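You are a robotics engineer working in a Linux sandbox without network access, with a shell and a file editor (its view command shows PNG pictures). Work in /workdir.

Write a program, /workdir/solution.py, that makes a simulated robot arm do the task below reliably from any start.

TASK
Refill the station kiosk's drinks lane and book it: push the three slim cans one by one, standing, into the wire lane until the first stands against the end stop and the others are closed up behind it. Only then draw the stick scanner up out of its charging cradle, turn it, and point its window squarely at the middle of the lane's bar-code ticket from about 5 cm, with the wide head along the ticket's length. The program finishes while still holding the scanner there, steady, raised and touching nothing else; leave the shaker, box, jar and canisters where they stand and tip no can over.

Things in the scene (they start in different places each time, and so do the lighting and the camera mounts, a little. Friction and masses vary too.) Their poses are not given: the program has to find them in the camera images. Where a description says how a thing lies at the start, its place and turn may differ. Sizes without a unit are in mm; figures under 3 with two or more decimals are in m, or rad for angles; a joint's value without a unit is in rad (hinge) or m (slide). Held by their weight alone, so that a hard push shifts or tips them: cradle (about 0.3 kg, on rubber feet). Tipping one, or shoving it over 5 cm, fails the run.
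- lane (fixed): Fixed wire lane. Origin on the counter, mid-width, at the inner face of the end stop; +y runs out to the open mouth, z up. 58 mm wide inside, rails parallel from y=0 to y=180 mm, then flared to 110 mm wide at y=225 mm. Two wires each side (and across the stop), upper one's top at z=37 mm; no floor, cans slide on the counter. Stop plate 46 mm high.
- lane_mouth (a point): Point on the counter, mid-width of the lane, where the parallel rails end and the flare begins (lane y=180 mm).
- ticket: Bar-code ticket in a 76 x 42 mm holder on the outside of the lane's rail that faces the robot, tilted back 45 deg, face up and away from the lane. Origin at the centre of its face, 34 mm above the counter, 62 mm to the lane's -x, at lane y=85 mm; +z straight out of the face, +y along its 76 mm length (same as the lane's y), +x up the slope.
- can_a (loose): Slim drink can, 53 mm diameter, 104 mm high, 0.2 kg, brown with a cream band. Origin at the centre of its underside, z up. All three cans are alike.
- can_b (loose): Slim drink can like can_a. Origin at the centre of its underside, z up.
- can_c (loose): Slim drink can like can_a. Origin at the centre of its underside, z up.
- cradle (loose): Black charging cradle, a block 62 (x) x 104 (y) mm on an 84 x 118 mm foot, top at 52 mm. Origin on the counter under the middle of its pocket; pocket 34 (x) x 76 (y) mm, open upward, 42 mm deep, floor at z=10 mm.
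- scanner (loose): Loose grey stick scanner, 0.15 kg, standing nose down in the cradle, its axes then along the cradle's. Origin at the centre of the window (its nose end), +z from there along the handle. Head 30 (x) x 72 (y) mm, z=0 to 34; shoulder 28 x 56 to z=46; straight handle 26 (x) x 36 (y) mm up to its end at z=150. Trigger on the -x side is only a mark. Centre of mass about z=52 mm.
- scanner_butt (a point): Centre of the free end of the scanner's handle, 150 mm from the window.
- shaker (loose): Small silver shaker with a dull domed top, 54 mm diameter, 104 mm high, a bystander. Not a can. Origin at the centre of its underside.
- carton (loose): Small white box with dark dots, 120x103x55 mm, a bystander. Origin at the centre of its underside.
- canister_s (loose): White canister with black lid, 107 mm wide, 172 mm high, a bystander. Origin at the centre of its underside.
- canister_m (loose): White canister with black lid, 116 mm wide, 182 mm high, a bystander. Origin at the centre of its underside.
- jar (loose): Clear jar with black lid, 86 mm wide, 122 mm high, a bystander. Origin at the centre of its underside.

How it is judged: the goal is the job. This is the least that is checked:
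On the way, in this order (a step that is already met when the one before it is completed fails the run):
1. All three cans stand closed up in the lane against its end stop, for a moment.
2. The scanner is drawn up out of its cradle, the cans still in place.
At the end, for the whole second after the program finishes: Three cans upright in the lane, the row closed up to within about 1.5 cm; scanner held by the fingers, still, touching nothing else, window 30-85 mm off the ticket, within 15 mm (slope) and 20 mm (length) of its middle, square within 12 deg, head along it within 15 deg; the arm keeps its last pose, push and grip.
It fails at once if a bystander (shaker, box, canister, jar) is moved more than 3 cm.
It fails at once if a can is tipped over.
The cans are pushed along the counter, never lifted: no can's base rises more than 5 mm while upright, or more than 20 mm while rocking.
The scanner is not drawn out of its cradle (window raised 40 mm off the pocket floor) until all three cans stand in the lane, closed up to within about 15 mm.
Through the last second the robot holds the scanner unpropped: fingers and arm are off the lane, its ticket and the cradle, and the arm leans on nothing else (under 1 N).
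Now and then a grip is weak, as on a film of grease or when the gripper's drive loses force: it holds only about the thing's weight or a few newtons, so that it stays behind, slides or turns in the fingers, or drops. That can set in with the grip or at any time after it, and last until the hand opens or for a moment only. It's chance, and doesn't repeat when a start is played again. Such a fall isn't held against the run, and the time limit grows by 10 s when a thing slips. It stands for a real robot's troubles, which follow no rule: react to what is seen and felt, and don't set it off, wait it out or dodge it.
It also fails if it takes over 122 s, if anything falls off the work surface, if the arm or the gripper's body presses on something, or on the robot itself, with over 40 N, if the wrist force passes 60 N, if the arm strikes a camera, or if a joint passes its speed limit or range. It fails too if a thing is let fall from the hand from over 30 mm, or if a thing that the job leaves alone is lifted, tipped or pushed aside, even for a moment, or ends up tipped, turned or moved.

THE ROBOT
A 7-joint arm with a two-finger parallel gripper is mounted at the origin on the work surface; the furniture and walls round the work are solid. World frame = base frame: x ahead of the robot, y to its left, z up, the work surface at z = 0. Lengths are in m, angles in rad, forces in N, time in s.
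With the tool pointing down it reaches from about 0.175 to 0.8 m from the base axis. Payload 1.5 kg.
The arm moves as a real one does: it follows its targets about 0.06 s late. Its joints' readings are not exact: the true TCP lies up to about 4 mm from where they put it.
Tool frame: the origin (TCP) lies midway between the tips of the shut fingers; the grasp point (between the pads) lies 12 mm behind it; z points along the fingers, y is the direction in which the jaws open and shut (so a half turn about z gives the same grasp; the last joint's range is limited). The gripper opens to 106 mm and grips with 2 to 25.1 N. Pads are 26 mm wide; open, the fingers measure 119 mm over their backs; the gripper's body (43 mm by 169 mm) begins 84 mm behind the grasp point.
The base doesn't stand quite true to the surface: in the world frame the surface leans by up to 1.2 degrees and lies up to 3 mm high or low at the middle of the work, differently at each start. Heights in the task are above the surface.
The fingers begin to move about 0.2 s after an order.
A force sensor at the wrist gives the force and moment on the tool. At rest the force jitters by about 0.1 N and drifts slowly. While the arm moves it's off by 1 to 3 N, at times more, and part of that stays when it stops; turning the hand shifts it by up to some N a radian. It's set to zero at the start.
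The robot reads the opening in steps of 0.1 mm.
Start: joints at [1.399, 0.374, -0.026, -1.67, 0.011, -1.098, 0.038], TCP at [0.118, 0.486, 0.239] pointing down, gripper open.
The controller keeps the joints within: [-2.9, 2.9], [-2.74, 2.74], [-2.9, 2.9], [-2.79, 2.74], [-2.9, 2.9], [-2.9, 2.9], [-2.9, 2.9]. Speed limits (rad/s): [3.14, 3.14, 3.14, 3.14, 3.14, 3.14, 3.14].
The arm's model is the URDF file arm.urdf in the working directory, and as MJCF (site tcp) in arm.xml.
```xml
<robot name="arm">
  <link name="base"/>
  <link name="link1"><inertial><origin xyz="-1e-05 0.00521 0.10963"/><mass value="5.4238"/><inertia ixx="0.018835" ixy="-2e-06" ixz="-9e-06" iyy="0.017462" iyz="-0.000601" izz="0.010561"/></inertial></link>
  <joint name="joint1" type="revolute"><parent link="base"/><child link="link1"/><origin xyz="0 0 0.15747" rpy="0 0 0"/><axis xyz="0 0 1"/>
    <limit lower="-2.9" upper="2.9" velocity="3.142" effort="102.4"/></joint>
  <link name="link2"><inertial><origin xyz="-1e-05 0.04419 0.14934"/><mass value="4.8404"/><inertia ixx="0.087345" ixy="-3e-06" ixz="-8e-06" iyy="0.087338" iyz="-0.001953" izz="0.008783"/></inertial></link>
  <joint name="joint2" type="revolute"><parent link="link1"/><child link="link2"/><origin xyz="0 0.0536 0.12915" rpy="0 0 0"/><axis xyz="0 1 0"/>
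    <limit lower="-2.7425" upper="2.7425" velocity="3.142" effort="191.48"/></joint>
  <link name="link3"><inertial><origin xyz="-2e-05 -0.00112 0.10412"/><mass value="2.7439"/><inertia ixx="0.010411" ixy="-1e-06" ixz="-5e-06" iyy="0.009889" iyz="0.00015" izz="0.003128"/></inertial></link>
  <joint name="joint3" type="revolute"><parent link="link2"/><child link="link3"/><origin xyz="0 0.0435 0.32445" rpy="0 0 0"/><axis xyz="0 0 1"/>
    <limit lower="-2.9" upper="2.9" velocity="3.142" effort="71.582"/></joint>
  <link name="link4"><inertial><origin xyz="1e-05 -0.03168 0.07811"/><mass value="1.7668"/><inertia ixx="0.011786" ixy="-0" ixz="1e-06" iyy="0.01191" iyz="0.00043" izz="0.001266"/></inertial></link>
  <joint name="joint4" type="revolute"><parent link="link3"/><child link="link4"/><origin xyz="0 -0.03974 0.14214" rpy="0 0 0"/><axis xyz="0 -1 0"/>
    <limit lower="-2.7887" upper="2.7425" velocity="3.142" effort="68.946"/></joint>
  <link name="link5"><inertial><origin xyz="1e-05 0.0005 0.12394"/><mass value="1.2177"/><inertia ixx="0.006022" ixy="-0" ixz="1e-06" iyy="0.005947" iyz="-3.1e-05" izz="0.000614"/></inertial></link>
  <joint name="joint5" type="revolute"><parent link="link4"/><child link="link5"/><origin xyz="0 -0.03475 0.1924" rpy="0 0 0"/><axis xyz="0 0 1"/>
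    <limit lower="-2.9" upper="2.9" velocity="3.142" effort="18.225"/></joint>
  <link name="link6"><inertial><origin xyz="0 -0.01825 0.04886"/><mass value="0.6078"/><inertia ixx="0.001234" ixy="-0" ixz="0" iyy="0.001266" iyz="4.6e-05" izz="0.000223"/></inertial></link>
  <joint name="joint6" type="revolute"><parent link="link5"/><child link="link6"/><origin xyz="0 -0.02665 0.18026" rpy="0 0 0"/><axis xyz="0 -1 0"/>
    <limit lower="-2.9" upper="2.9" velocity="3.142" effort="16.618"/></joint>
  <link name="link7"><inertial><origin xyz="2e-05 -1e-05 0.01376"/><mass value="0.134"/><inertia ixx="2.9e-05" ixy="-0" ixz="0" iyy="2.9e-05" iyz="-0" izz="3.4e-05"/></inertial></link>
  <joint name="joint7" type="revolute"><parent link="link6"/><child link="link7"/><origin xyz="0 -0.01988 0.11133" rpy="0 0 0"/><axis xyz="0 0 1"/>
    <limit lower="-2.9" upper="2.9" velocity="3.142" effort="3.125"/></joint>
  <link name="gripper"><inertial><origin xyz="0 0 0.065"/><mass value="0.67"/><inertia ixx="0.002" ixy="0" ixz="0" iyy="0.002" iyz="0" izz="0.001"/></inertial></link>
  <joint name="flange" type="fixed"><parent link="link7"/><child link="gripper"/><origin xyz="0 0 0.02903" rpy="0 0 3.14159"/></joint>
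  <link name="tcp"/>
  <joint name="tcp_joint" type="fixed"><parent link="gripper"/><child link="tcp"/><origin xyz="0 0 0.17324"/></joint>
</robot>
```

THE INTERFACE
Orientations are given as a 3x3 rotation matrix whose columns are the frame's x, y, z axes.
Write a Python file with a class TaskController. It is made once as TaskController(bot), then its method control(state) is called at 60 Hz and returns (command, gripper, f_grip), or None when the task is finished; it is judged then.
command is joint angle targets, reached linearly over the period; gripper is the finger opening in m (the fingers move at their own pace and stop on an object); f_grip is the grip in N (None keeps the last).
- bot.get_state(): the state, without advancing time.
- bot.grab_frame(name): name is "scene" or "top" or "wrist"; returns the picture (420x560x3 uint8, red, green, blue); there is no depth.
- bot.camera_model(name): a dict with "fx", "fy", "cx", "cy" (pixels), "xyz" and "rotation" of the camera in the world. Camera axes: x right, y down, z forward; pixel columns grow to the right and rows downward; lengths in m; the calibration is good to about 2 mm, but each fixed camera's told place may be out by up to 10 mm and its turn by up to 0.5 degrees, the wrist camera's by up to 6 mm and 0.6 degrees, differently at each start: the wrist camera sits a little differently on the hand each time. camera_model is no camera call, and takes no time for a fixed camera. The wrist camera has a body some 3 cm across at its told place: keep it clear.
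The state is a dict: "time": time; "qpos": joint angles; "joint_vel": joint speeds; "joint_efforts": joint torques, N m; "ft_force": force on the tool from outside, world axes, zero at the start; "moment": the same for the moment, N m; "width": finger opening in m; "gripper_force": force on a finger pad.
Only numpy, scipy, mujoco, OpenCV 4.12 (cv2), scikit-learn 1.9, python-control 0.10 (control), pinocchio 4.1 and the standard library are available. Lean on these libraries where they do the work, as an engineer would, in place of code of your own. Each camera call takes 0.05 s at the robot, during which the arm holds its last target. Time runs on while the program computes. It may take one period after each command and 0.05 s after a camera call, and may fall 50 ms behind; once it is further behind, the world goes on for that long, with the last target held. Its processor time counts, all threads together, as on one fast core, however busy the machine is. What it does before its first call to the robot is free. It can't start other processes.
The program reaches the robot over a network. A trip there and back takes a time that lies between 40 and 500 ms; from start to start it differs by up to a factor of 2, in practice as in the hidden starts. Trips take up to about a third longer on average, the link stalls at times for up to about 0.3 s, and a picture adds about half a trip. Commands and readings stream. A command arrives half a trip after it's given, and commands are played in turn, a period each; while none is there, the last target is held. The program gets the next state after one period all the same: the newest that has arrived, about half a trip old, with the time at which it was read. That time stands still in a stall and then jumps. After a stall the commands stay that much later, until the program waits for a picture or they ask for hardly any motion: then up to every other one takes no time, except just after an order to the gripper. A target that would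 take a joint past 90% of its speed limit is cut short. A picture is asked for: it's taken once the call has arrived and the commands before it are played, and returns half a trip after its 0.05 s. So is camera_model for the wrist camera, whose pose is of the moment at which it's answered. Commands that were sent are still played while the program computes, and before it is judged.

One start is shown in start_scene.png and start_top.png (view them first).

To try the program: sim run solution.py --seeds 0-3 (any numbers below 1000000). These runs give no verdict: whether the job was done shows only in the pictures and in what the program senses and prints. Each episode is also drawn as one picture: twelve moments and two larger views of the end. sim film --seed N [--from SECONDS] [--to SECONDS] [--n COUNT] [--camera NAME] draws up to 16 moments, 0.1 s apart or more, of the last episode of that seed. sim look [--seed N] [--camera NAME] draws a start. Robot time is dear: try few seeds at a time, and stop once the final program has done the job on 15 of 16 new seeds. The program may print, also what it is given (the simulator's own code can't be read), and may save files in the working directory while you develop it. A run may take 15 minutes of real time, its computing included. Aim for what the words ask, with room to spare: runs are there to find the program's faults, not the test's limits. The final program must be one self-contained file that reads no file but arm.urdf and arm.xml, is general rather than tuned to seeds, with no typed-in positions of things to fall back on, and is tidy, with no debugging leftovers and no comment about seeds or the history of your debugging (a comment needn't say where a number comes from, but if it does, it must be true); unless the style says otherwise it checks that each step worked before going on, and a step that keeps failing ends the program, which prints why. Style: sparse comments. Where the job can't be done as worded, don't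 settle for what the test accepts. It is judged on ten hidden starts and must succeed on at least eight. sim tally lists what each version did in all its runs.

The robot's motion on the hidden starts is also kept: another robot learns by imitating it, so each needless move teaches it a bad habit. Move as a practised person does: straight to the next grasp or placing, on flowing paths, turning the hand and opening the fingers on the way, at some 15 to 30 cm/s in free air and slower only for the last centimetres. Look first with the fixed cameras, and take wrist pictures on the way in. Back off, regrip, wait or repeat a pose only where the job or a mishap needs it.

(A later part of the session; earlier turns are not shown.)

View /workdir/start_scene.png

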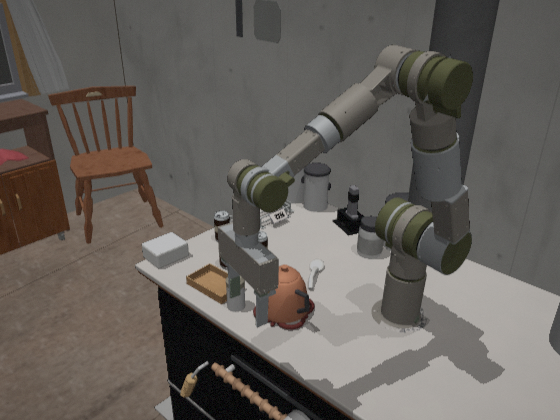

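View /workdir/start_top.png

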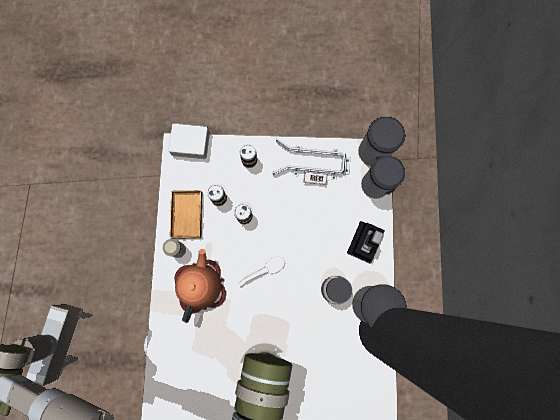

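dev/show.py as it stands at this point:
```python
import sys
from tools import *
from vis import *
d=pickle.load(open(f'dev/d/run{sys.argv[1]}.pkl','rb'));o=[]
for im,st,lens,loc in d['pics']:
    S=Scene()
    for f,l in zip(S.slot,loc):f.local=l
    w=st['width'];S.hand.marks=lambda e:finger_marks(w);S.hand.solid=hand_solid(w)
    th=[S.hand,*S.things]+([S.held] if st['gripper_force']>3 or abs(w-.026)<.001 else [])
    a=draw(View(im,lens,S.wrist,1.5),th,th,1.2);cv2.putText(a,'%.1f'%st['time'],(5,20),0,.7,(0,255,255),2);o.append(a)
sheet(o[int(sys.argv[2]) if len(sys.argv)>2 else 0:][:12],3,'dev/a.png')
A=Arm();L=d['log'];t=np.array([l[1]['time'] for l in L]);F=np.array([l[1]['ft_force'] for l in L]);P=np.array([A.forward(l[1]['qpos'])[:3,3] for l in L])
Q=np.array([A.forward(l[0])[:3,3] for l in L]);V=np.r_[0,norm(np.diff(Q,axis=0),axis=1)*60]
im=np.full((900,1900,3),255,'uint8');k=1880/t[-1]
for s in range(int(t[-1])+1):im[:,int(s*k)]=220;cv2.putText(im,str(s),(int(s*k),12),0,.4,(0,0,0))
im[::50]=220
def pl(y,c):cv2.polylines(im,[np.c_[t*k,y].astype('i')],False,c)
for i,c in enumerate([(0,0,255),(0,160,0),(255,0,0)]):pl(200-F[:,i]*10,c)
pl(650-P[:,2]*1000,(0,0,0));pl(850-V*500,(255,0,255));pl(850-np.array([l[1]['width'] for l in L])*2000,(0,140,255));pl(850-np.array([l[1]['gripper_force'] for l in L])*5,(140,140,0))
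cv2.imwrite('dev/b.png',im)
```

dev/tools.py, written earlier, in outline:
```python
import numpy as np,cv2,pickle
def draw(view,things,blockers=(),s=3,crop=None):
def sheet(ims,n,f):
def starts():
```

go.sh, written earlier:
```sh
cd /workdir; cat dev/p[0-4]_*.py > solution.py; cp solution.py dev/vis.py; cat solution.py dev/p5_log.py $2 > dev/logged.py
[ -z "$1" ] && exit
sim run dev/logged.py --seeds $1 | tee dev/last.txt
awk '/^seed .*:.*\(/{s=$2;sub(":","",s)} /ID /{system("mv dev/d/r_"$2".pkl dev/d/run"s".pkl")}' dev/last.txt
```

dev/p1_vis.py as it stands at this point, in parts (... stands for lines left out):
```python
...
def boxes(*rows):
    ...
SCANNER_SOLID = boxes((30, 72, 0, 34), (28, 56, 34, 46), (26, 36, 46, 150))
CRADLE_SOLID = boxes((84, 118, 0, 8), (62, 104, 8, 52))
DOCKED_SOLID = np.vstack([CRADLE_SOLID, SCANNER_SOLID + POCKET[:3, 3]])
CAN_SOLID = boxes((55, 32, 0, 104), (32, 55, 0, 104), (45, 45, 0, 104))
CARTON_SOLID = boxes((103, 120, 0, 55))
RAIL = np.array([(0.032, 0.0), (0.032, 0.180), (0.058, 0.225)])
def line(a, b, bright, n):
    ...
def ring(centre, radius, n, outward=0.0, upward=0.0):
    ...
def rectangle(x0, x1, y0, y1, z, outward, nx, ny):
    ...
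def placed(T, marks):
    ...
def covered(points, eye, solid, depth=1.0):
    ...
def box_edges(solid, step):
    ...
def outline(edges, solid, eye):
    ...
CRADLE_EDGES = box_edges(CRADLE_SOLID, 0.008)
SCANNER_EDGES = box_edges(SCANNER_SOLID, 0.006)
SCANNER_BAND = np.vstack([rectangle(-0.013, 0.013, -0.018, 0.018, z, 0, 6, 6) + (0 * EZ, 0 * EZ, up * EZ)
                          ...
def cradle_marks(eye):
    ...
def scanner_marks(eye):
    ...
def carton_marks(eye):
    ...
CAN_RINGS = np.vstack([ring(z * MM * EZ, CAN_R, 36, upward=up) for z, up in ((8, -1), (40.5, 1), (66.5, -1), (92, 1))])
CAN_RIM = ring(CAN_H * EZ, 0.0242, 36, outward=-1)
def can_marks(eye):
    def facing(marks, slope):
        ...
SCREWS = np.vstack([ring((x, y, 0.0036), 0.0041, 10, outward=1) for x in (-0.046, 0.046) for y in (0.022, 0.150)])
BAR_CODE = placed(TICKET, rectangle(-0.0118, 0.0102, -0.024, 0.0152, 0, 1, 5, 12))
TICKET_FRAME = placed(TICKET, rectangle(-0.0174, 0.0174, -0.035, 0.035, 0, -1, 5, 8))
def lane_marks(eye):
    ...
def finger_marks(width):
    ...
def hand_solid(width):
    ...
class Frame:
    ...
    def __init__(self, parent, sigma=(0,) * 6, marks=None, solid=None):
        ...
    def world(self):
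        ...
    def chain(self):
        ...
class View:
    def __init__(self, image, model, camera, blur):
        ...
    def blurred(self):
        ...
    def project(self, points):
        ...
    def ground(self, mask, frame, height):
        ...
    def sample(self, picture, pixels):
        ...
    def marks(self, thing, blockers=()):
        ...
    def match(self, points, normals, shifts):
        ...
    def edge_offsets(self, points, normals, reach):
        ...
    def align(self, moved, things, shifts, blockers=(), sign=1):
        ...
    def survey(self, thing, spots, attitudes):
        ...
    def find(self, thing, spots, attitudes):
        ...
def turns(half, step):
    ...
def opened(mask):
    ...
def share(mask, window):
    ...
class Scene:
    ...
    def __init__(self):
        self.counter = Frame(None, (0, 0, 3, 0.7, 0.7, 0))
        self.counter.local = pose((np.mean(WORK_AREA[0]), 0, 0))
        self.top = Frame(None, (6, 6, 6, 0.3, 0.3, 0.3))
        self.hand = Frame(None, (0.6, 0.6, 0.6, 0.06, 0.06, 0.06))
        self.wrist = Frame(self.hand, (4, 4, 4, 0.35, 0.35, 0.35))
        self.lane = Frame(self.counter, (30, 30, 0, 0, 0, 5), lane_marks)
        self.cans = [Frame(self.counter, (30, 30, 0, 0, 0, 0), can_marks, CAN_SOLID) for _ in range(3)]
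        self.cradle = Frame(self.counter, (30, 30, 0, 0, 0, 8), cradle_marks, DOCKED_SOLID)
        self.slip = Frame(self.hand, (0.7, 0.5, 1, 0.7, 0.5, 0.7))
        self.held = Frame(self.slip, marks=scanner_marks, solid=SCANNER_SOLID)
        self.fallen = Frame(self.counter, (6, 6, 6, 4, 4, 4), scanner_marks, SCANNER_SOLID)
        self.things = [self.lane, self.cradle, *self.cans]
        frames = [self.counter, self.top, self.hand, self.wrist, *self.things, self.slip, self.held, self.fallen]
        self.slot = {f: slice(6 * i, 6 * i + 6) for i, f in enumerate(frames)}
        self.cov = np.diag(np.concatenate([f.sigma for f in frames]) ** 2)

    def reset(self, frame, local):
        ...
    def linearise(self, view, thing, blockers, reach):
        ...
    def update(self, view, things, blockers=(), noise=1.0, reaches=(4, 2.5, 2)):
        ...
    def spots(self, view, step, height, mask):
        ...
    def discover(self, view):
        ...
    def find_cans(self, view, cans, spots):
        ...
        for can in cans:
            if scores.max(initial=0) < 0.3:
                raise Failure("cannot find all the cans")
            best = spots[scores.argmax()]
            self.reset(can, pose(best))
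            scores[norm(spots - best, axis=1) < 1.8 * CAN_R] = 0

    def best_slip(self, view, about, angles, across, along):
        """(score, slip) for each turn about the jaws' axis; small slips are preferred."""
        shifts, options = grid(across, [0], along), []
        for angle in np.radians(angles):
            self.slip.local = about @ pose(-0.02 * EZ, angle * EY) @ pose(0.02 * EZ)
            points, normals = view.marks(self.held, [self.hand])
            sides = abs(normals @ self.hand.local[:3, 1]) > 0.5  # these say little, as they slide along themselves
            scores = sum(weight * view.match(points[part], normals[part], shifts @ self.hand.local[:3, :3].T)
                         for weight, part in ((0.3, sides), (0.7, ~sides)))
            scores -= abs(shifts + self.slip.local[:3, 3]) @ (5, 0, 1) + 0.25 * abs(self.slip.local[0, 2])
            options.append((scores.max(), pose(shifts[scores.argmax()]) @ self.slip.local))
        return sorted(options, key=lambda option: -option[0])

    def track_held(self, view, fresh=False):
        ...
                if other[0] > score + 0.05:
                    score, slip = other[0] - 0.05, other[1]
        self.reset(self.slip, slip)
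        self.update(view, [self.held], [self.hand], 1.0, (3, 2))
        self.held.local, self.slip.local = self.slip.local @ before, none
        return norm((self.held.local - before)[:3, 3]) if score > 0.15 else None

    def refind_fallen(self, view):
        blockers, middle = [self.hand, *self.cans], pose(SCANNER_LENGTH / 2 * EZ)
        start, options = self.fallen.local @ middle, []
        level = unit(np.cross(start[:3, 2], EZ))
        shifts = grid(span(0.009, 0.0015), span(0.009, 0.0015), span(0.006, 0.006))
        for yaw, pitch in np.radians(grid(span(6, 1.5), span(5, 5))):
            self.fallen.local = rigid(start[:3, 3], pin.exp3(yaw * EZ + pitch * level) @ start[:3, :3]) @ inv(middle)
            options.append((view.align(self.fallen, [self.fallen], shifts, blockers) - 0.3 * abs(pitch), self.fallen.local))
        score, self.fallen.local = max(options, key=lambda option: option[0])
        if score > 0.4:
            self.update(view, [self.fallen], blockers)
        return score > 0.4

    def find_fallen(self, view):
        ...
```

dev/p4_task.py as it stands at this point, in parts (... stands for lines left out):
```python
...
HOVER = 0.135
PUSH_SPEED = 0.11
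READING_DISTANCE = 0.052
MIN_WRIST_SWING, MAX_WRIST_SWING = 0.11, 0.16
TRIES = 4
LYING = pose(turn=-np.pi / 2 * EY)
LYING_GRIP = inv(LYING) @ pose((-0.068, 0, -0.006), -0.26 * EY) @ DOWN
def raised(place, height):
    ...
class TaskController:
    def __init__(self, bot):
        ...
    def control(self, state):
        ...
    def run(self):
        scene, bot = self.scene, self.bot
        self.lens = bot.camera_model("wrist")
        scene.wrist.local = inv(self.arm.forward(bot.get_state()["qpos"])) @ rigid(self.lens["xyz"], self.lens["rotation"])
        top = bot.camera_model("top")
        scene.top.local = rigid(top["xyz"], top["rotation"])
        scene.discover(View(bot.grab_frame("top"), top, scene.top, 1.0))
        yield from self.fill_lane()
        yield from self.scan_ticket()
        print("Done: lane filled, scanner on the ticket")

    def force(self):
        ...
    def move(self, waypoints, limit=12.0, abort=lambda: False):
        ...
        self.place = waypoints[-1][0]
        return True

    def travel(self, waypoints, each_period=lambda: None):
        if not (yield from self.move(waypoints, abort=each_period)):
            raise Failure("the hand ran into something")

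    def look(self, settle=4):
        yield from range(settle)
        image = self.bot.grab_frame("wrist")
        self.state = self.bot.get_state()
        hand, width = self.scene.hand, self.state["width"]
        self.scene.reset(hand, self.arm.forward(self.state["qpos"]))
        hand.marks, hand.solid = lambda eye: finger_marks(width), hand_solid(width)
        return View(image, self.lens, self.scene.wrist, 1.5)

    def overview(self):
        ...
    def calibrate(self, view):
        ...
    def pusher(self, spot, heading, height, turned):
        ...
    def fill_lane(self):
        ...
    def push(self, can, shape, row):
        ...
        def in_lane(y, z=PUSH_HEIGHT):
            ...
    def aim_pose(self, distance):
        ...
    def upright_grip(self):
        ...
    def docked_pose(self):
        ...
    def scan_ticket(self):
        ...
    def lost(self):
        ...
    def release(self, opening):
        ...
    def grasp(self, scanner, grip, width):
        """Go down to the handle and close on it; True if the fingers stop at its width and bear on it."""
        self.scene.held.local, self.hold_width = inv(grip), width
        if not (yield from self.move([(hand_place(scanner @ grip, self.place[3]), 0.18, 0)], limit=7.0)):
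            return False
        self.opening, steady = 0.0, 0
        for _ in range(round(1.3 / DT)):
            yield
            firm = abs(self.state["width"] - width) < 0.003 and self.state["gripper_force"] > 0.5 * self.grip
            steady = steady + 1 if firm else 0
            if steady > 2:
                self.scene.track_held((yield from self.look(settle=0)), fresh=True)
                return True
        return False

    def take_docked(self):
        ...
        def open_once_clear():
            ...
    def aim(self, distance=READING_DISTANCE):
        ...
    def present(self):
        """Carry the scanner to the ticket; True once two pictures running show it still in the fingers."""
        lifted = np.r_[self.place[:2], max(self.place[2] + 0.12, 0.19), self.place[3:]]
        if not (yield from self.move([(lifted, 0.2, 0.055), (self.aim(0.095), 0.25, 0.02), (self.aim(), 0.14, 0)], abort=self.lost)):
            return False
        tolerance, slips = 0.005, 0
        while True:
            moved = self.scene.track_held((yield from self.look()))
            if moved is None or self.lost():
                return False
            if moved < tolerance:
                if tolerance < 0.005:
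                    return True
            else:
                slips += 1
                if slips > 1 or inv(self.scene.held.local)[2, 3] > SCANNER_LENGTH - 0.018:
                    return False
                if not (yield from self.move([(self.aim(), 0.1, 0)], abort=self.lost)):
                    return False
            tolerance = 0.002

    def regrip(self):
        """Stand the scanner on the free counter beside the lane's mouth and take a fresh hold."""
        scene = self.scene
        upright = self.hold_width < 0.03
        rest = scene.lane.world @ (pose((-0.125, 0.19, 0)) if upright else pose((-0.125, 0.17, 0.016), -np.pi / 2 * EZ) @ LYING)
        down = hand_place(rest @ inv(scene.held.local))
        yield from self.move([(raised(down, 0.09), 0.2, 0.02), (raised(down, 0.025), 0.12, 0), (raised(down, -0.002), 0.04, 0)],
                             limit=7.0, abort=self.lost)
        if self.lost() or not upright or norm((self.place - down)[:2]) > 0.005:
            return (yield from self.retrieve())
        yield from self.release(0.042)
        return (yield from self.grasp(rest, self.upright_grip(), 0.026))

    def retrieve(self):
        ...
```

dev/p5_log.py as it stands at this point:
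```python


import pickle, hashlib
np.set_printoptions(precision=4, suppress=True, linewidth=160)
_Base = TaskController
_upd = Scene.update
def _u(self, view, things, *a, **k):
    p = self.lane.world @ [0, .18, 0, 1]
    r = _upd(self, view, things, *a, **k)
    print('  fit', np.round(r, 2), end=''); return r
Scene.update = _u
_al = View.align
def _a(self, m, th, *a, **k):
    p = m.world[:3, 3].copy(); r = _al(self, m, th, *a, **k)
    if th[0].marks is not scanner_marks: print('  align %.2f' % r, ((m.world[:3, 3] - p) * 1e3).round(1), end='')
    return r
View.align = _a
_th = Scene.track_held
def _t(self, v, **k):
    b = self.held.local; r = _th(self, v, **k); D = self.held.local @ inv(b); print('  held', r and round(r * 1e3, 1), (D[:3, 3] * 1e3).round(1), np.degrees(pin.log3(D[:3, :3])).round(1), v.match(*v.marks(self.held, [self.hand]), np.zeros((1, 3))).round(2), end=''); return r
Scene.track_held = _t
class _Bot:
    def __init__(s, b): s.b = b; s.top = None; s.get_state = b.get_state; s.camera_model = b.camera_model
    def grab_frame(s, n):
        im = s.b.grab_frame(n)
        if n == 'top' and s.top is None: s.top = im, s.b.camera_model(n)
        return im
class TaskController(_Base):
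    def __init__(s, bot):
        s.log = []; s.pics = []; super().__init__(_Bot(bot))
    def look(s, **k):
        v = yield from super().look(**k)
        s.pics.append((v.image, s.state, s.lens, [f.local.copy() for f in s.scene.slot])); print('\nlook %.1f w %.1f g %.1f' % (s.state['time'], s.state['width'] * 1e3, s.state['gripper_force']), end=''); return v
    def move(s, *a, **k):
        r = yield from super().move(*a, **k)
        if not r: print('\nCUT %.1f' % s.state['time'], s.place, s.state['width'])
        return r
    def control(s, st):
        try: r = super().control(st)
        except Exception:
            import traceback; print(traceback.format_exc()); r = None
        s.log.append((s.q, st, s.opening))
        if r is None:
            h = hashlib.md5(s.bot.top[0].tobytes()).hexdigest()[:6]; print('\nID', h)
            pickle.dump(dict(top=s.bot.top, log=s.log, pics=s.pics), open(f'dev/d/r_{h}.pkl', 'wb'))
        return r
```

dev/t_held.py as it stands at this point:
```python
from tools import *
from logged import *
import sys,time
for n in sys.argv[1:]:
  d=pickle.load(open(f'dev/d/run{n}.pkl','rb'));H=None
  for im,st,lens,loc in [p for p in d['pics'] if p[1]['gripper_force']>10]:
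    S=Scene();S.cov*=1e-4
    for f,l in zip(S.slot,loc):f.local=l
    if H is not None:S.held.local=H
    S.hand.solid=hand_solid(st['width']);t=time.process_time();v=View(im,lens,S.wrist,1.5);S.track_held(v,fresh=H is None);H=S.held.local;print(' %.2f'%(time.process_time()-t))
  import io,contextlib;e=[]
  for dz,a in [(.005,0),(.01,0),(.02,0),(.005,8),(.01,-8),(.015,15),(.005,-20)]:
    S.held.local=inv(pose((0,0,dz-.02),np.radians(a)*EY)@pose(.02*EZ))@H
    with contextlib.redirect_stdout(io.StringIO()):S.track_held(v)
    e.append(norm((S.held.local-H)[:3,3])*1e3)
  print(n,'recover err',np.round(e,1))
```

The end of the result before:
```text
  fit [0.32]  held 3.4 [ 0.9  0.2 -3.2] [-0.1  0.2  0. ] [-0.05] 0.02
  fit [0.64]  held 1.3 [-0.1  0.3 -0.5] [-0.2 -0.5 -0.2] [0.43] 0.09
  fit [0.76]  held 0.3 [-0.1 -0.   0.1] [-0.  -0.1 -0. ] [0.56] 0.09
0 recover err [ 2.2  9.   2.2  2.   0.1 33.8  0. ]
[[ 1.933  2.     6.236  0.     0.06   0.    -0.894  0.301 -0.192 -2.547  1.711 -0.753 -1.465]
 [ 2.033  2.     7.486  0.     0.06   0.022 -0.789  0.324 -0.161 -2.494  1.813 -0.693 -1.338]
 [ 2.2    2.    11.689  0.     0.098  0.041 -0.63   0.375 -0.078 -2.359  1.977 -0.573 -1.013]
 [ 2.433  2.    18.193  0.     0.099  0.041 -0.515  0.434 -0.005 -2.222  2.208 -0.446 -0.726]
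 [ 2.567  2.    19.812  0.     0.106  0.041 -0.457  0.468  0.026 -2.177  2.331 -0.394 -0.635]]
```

```bash
cd /workdir; python - <<'E'
s=open('dev/p1_vis.py').read()
a=s.index("    def best_slip");b=s.index("    def refind_fallen")
s=s[:a]+'''    def slips(self, views, about, angles, across, along):
        """(score, slip), best first, for each turn about the jaws' axis; small slips are preferred."""
        shifts, options = grid(across, [0], along), []
        for angle in np.radians(angles):
            self.slip.local = about @ pose(-0.02 * EZ, angle * EY) @ pose(0.02 * EZ)
            scores = -abs(shifts + self.slip.local[:3, 3]) @ (3, 0, 1) - 0.2 * abs(self.slip.local[0, 2])
            for view in views:
                points, normals = view.marks(self.held, [self.hand])
                sides = abs(normals @ self.hand.local[:3, 1]) > 0.5  # these say least about a slip
                for weight, part in ((0.3, sides), (0.7, ~sides)):
                    scores += weight * view.match(points[part], normals[part], shifts @ self.hand.local[:3, :3].T)
            options.append((scores.max(), pose(shifts[scores.argmax()]) @ self.slip.local))
        self.slip.local = np.eye(4)
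        return sorted(options, key=lambda option: -option[0])

    def find_held(self, views):
        """Find the scanner in the fingers after a slip."""
        rough = self.slips([views[0].blurred(), *views[1:]], np.eye(4), span(44, 2), span(0.012, 0.001),
                           np.arange(-0.004, 0.045, 0.0015))
        score, slip = max((self.slips(views, about, span(1, 1), span(0.001, 0.0002), span(0.002, 0.0005))[0]
                           for _, about in rough[:4]), key=lambda option: option[0])
        if score > 0.3:
            self.held.local = slip @ self.held.local
        return score > 0.3

    def handle_profile(self, view):
        """The edges met along the wrist picture of the held scanner, which shift if it slips."""
        eye = apply(inv(self.held.world), self.wrist.world[:3, 3])
        face = np.argmin(abs(self.held.local[1, :2]))
        near = np.eye(3)[face] * SCANNER_SOLID[2, 1] * np.sign(eye[face])
        ends = (near + 0.085 * EZ, -1.15 * near + 0.15 * EZ) if face else (near - 0.004 * EZ, near + 0.11 * EZ)
        a, b = view.project(apply(self.held.world, ends))
        pixels = np.linspace(a, b, int(norm(b - a)))[:, None] + np.outer(span(12, 1), (1, 0))
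        return ndimage.gaussian_filter1d(np.median(np.gradient(np.log(view.sample(view.grey, pixels) + 10), axis=0), axis=1), 1)

'''+s[b:]
s=s.replace("Frame(self.hand, (0.7, 0.5, 1, 0.7, 0.5, 0.7))","Frame(self.hand)").replace("self.slip, self.held, self.fallen]","self.fallen]")
open('dev/p1_vis.py','w').write(s)
s=open('dev/p4_task.py').read()
s=s.replace("self.scene.track_held((yield from self.look(settle=0)), fresh=True)","self.profile = self.scene.handle_profile((yield from self.look(settle=0)))")
a=s.index("        tolerance, slips = ");b=s.index("    def regrip")
s=s[:a]+'''        for may_correct in (True, False):
            view = yield from self.look()
            if self.lost():
                break
            if self.unmoved(view):
                return True
            seen = scene.find_held([view, self.top_view()])
            self.profile = scene.handle_profile(view)
            if not (may_correct and seen and inv(scene.held.local)[2, 3] < SCANNER_LENGTH - 0.02):
                break
            if not (yield from self.move([(self.aim(), 0.1, 0)], abort=self.lost)):
                break
        return False

    def unmoved(self, view):
        return unit(self.scene.handle_profile(view)) @ unit(self.profile) > 0.75

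'''+s[b:]
s=s.replace('''True once two pictures running show it still in the fingers."""
''','''True once it is seen there, unmoved in the fingers since the last picture."""
        scene = self.scene
''')
s=s.replace('scene.discover(View(bot.grab_frame("top"), top, scene.top, 1.0))','scene.discover(self.top_view())')
s=s.replace("    def look(self",'''    def top_view(self):
        return View(self.bot.grab_frame("top"), self.bot.camera_model("top"), self.scene.top, 1.0)

    def look(self''')
open('dev/p4_task.py','w').write(s)
s=open('dev/p5_log.py').read()
a=s.index("_th = Scene");b=s.index("class _Bot")
s=s[:a]+'''_th = Scene.find_held
def _t(self, vs):
    b = self.held.local; r = _th(self, vs); D = self.held.local @ inv(b); print('  held', r, (D[:3, 3] * 1e3).round(1), np.degrees(pin.log3(D[:3, :3])).round(1), [v.match(*v.marks(self.held, [self.hand]), np.zeros((1, 3))).round(2).item() for v in vs], end=''); return r
Scene.find_held = _t
_rf = Scene.refind_fallen
def _r(self, v):
    r = _rf(self, v); print('  fallen', r, self.fallen.world[:3, 3], self.fallen.local[:3, 2], v.match(*v.marks(self.fallen, [self.hand]), np.zeros((1, 3))), end=''); return r
Scene.refind_fallen = _r
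'''+s[b:]
s=s.replace("    def control(s, st):","""    def unmoved(s, v):
        print('  same %.2f' % (unit(s.scene.handle_profile(v)) @ unit(s.profile)), end=''); return super().unmoved(v)
    def control(s, st):""")
s=s.replace("pickle.dump(dict(top","pickle.dump(dict(end=s.bot.grab_frame('top'), top")
open('dev/p5_log.py','w').write(s)
E
bash dev/go.sh 1-4
```

```text
seed 1: ran (27.71 s, 0.44 s of it while the program computed)
  peaks (forces smoothed over 0.04 s; joint_speed as a share of its limit): {'wrist_N': 6.31, 'joint_speed': 0.64}
  printed:
      fit [0.88 1.   0.98 0.95 0.94]
    look 3.6 w 33.0 g 0.0  align 0.56 [ 3. -4. -1.]  fit [0.86]  align 0.48 [  6. -12.   0.]  fit [0.92 1.   0.97 1.   0.95]
    look 8.4 w 33.0 g 0.2  align 0.63 [-0.4  0.8  0. ]
    look 13.9 w 33.0 g 0.1  align 0.68 [0.  0.8 0. ]
    look 19.4 w 33.0 g 2.0  align 0.89 [0.4 0.  0. ]
    look 21.8 w 54.0 g 0.0  align 0.80 [ 0. -1.  0.]  fit [0.86]
    look 23.5 w 25.9 g 24.8
    look 26.0 w 25.9 g 24.8  same 0.96Done: lane filled, scanner on the ticket
    
    ID a04b30
seed 2: ran (30.35 s, 0.51 s of it while the program computed)
  peaks (forces smoothed over 0.04 s; joint_speed as a share of its limit): {'wrist_N': 5.25, 'joint_speed': 0.64}
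  printed:
      fit [0.94 1.   0.97 0.98 0.95]
    look 4.2 w 33.0 g 0.0  align 0.72 [5. 0. 1.]  fit [0.87]  align 0.60 [-10.  -0.  -6.]  fit [0.88 0.82 0.96 0.91 0.95]
    look 8.5 w 33.0 g 0.0  align 0.51 [0.  0.4 0. ]
    look 14.9 w 33.0 g 0.0  align 0.47 [0.  0.4 0. ]
    look 21.6 w 33.0 g 1.6  align 0.43 [0. 0. 0.]
    look 24.1 w 54.0 g 0.0  align 0.84 [1. 4. 0.]  fit [0.87]
    look 26.0 w 25.9 g 24.8
    look 28.6 w 25.9 g 24.8  same 0.92Done: lane filled, scanner on the ticket
    
    ID e96298
seed 3: ran (28.44 s, 0.44 s of it while the program computed)
  peaks (forces smoothed over 0.04 s; joint_speed as a share of its limit): {'wrist_N': 5.67, 'joint_speed': 0.64}
  printed:
      fit [0.97 1.   0.92 0.94 1.  ]
    look 3.7 w 33.0 g 0.0  align 0.75 [ 0.  0. -3.]  fit [0.91]  align 0.65 [ 0. 10. -6.]  fit [0.87 0.96 0.98 0.85 0.93]
    look 8.0 w 33.0 g 0.0  align 0.90 [-0.8 -0.8  0. ]
    look 14.2 w 33.0 g 0.1  align 0.82 [-0.4  0.4  0. ]
    look 19.9 w 33.0 g 1.8  align 0.81 [ 0.  -0.4  0. ]
    look 22.3 w 54.0 g 0.0  align 0.81 [0. 2. 0.]  fit [0.87]
    look 24.1 w 25.9 g 24.8
    look 26.7 w 25.9 g 24.8  same 1.00Done: lane filled, scanner on the ticket
    
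    ID 4ad2e7
seed 4: ran (32.42 s, 0.77 s of it while the program computed)
  peaks (forces smoothed over 0.04 s; joint_speed as a share of its limit): {'wrist_N': 3.39, 'joint_speed': 0.64}
  printed:
      fit [0.99 1.   1.   0.92 0.94]
    look 4.7 w 33.0 g 0.0  align 0.75 [-1. -0.  6.]  fit [0.95]  align 0.53 [ 8. -0.  0.]  fit [0.89 0.83 0.95 0.94 0.92]
    look 9.4 w 33.0 g 0.0  align 0.74 [0.  0.8 0. ]
    look 16.6 w 33.0 g 0.0  align 0.72 [0.  0.4 0. ]
    look 23.3 w 33.0 g 1.1  align 0.75 [ 0.4 -1.6  0. ]
    look 25.9 w 54.0 g 0.0  align 0.83 [1. 1. 0.]  fit [0.87]
    look 27.8 w 25.9 g 24.8
    look 30.6 w 26.0 g 24.8  same 0.95Done: lane filled, scanner on the ticket
    
    ID 0702a6
seed 1 drawn, picture: /workdir/pics/film_23_1.png
seed 2 drawn, picture: /workdir/pics/film_23_2.png
seed 3 drawn, picture: /workdir/pics/film_23_3.png
seed 4 drawn, picture: /workdir/pics/film_23_4.png
4 run
```

```bash
cd /workdir; python dev/show.py 2; cat > dev/t_held.py <<'E'
from tools import *
from vis import *
import sys,time
o=[]
for n in sys.argv[1:]:
  d=pickle.load(open(f'dev/d/run{n}.pkl','rb'))
  im,st,lens,loc=d['pics'][-1];S=Scene()
  for f,l in zip(S.slot,loc):f.local=l
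  C=TaskController.__new__(TaskController);C.scene=S;H=inv(C.upright_grip())
  S.hand.solid=hand_solid(st['width']);v=View(im,lens,S.wrist,1.5);tv=View(d['end'],d['top'][1],S.top,1.);e=[]
  for dz,a in [(0,0),(.005,0),(.01,0),(.02,0),(.005,8),(.01,-8),(.015,15),(.005,-20)]:
    S.held.local=inv(pose((0,0,dz-.02),np.radians(a)*EY)@pose(.02*EZ))@H;t=time.process_time()
    r=S.find_held([v,tv]);e.append(norm((S.held.local-H)[:3,3])*1e3*(1 if r else -1))
  print(n,'recover err',np.round(e,1),time.process_time()-t);S.held.local=H
  o+=[draw(v,[S.held],[S.hand],1.5,(130,0,430,420)),draw(tv,[S.held,S.lane],[S.hand],4.5,(270,130,370,270))]
sheet(o,4,'dev/c.png')
E
sed -i 's/^    th=.*/    th=[S.hand,*S.things]/' dev/show.py; OPENBLAS_NUM_THREADS=1 python dev/t_held.py 1 2 3 4
```

View /workdir/dev/c.png

View /workdir/dev/a.png

View /workdir/dev/b.png

```text
1 recover err [2.3 4.1 4.6 2.7 4.1 4.6 4.6 4.1] 0.09685110800000007
2 recover err [3.3 3.8 5.8 3.3 3.8 5.8 3.8 3.8] 0.16885638300000005
3 recover err [4.3 3.4 4.8 4.7 3.4 4.7 9.6 3.4] 0.1451222310000002
4 recover err [1.9 1.9 1.9 1.9 1.9 1.9 1.4 1.9] 0.10426717300000021
```

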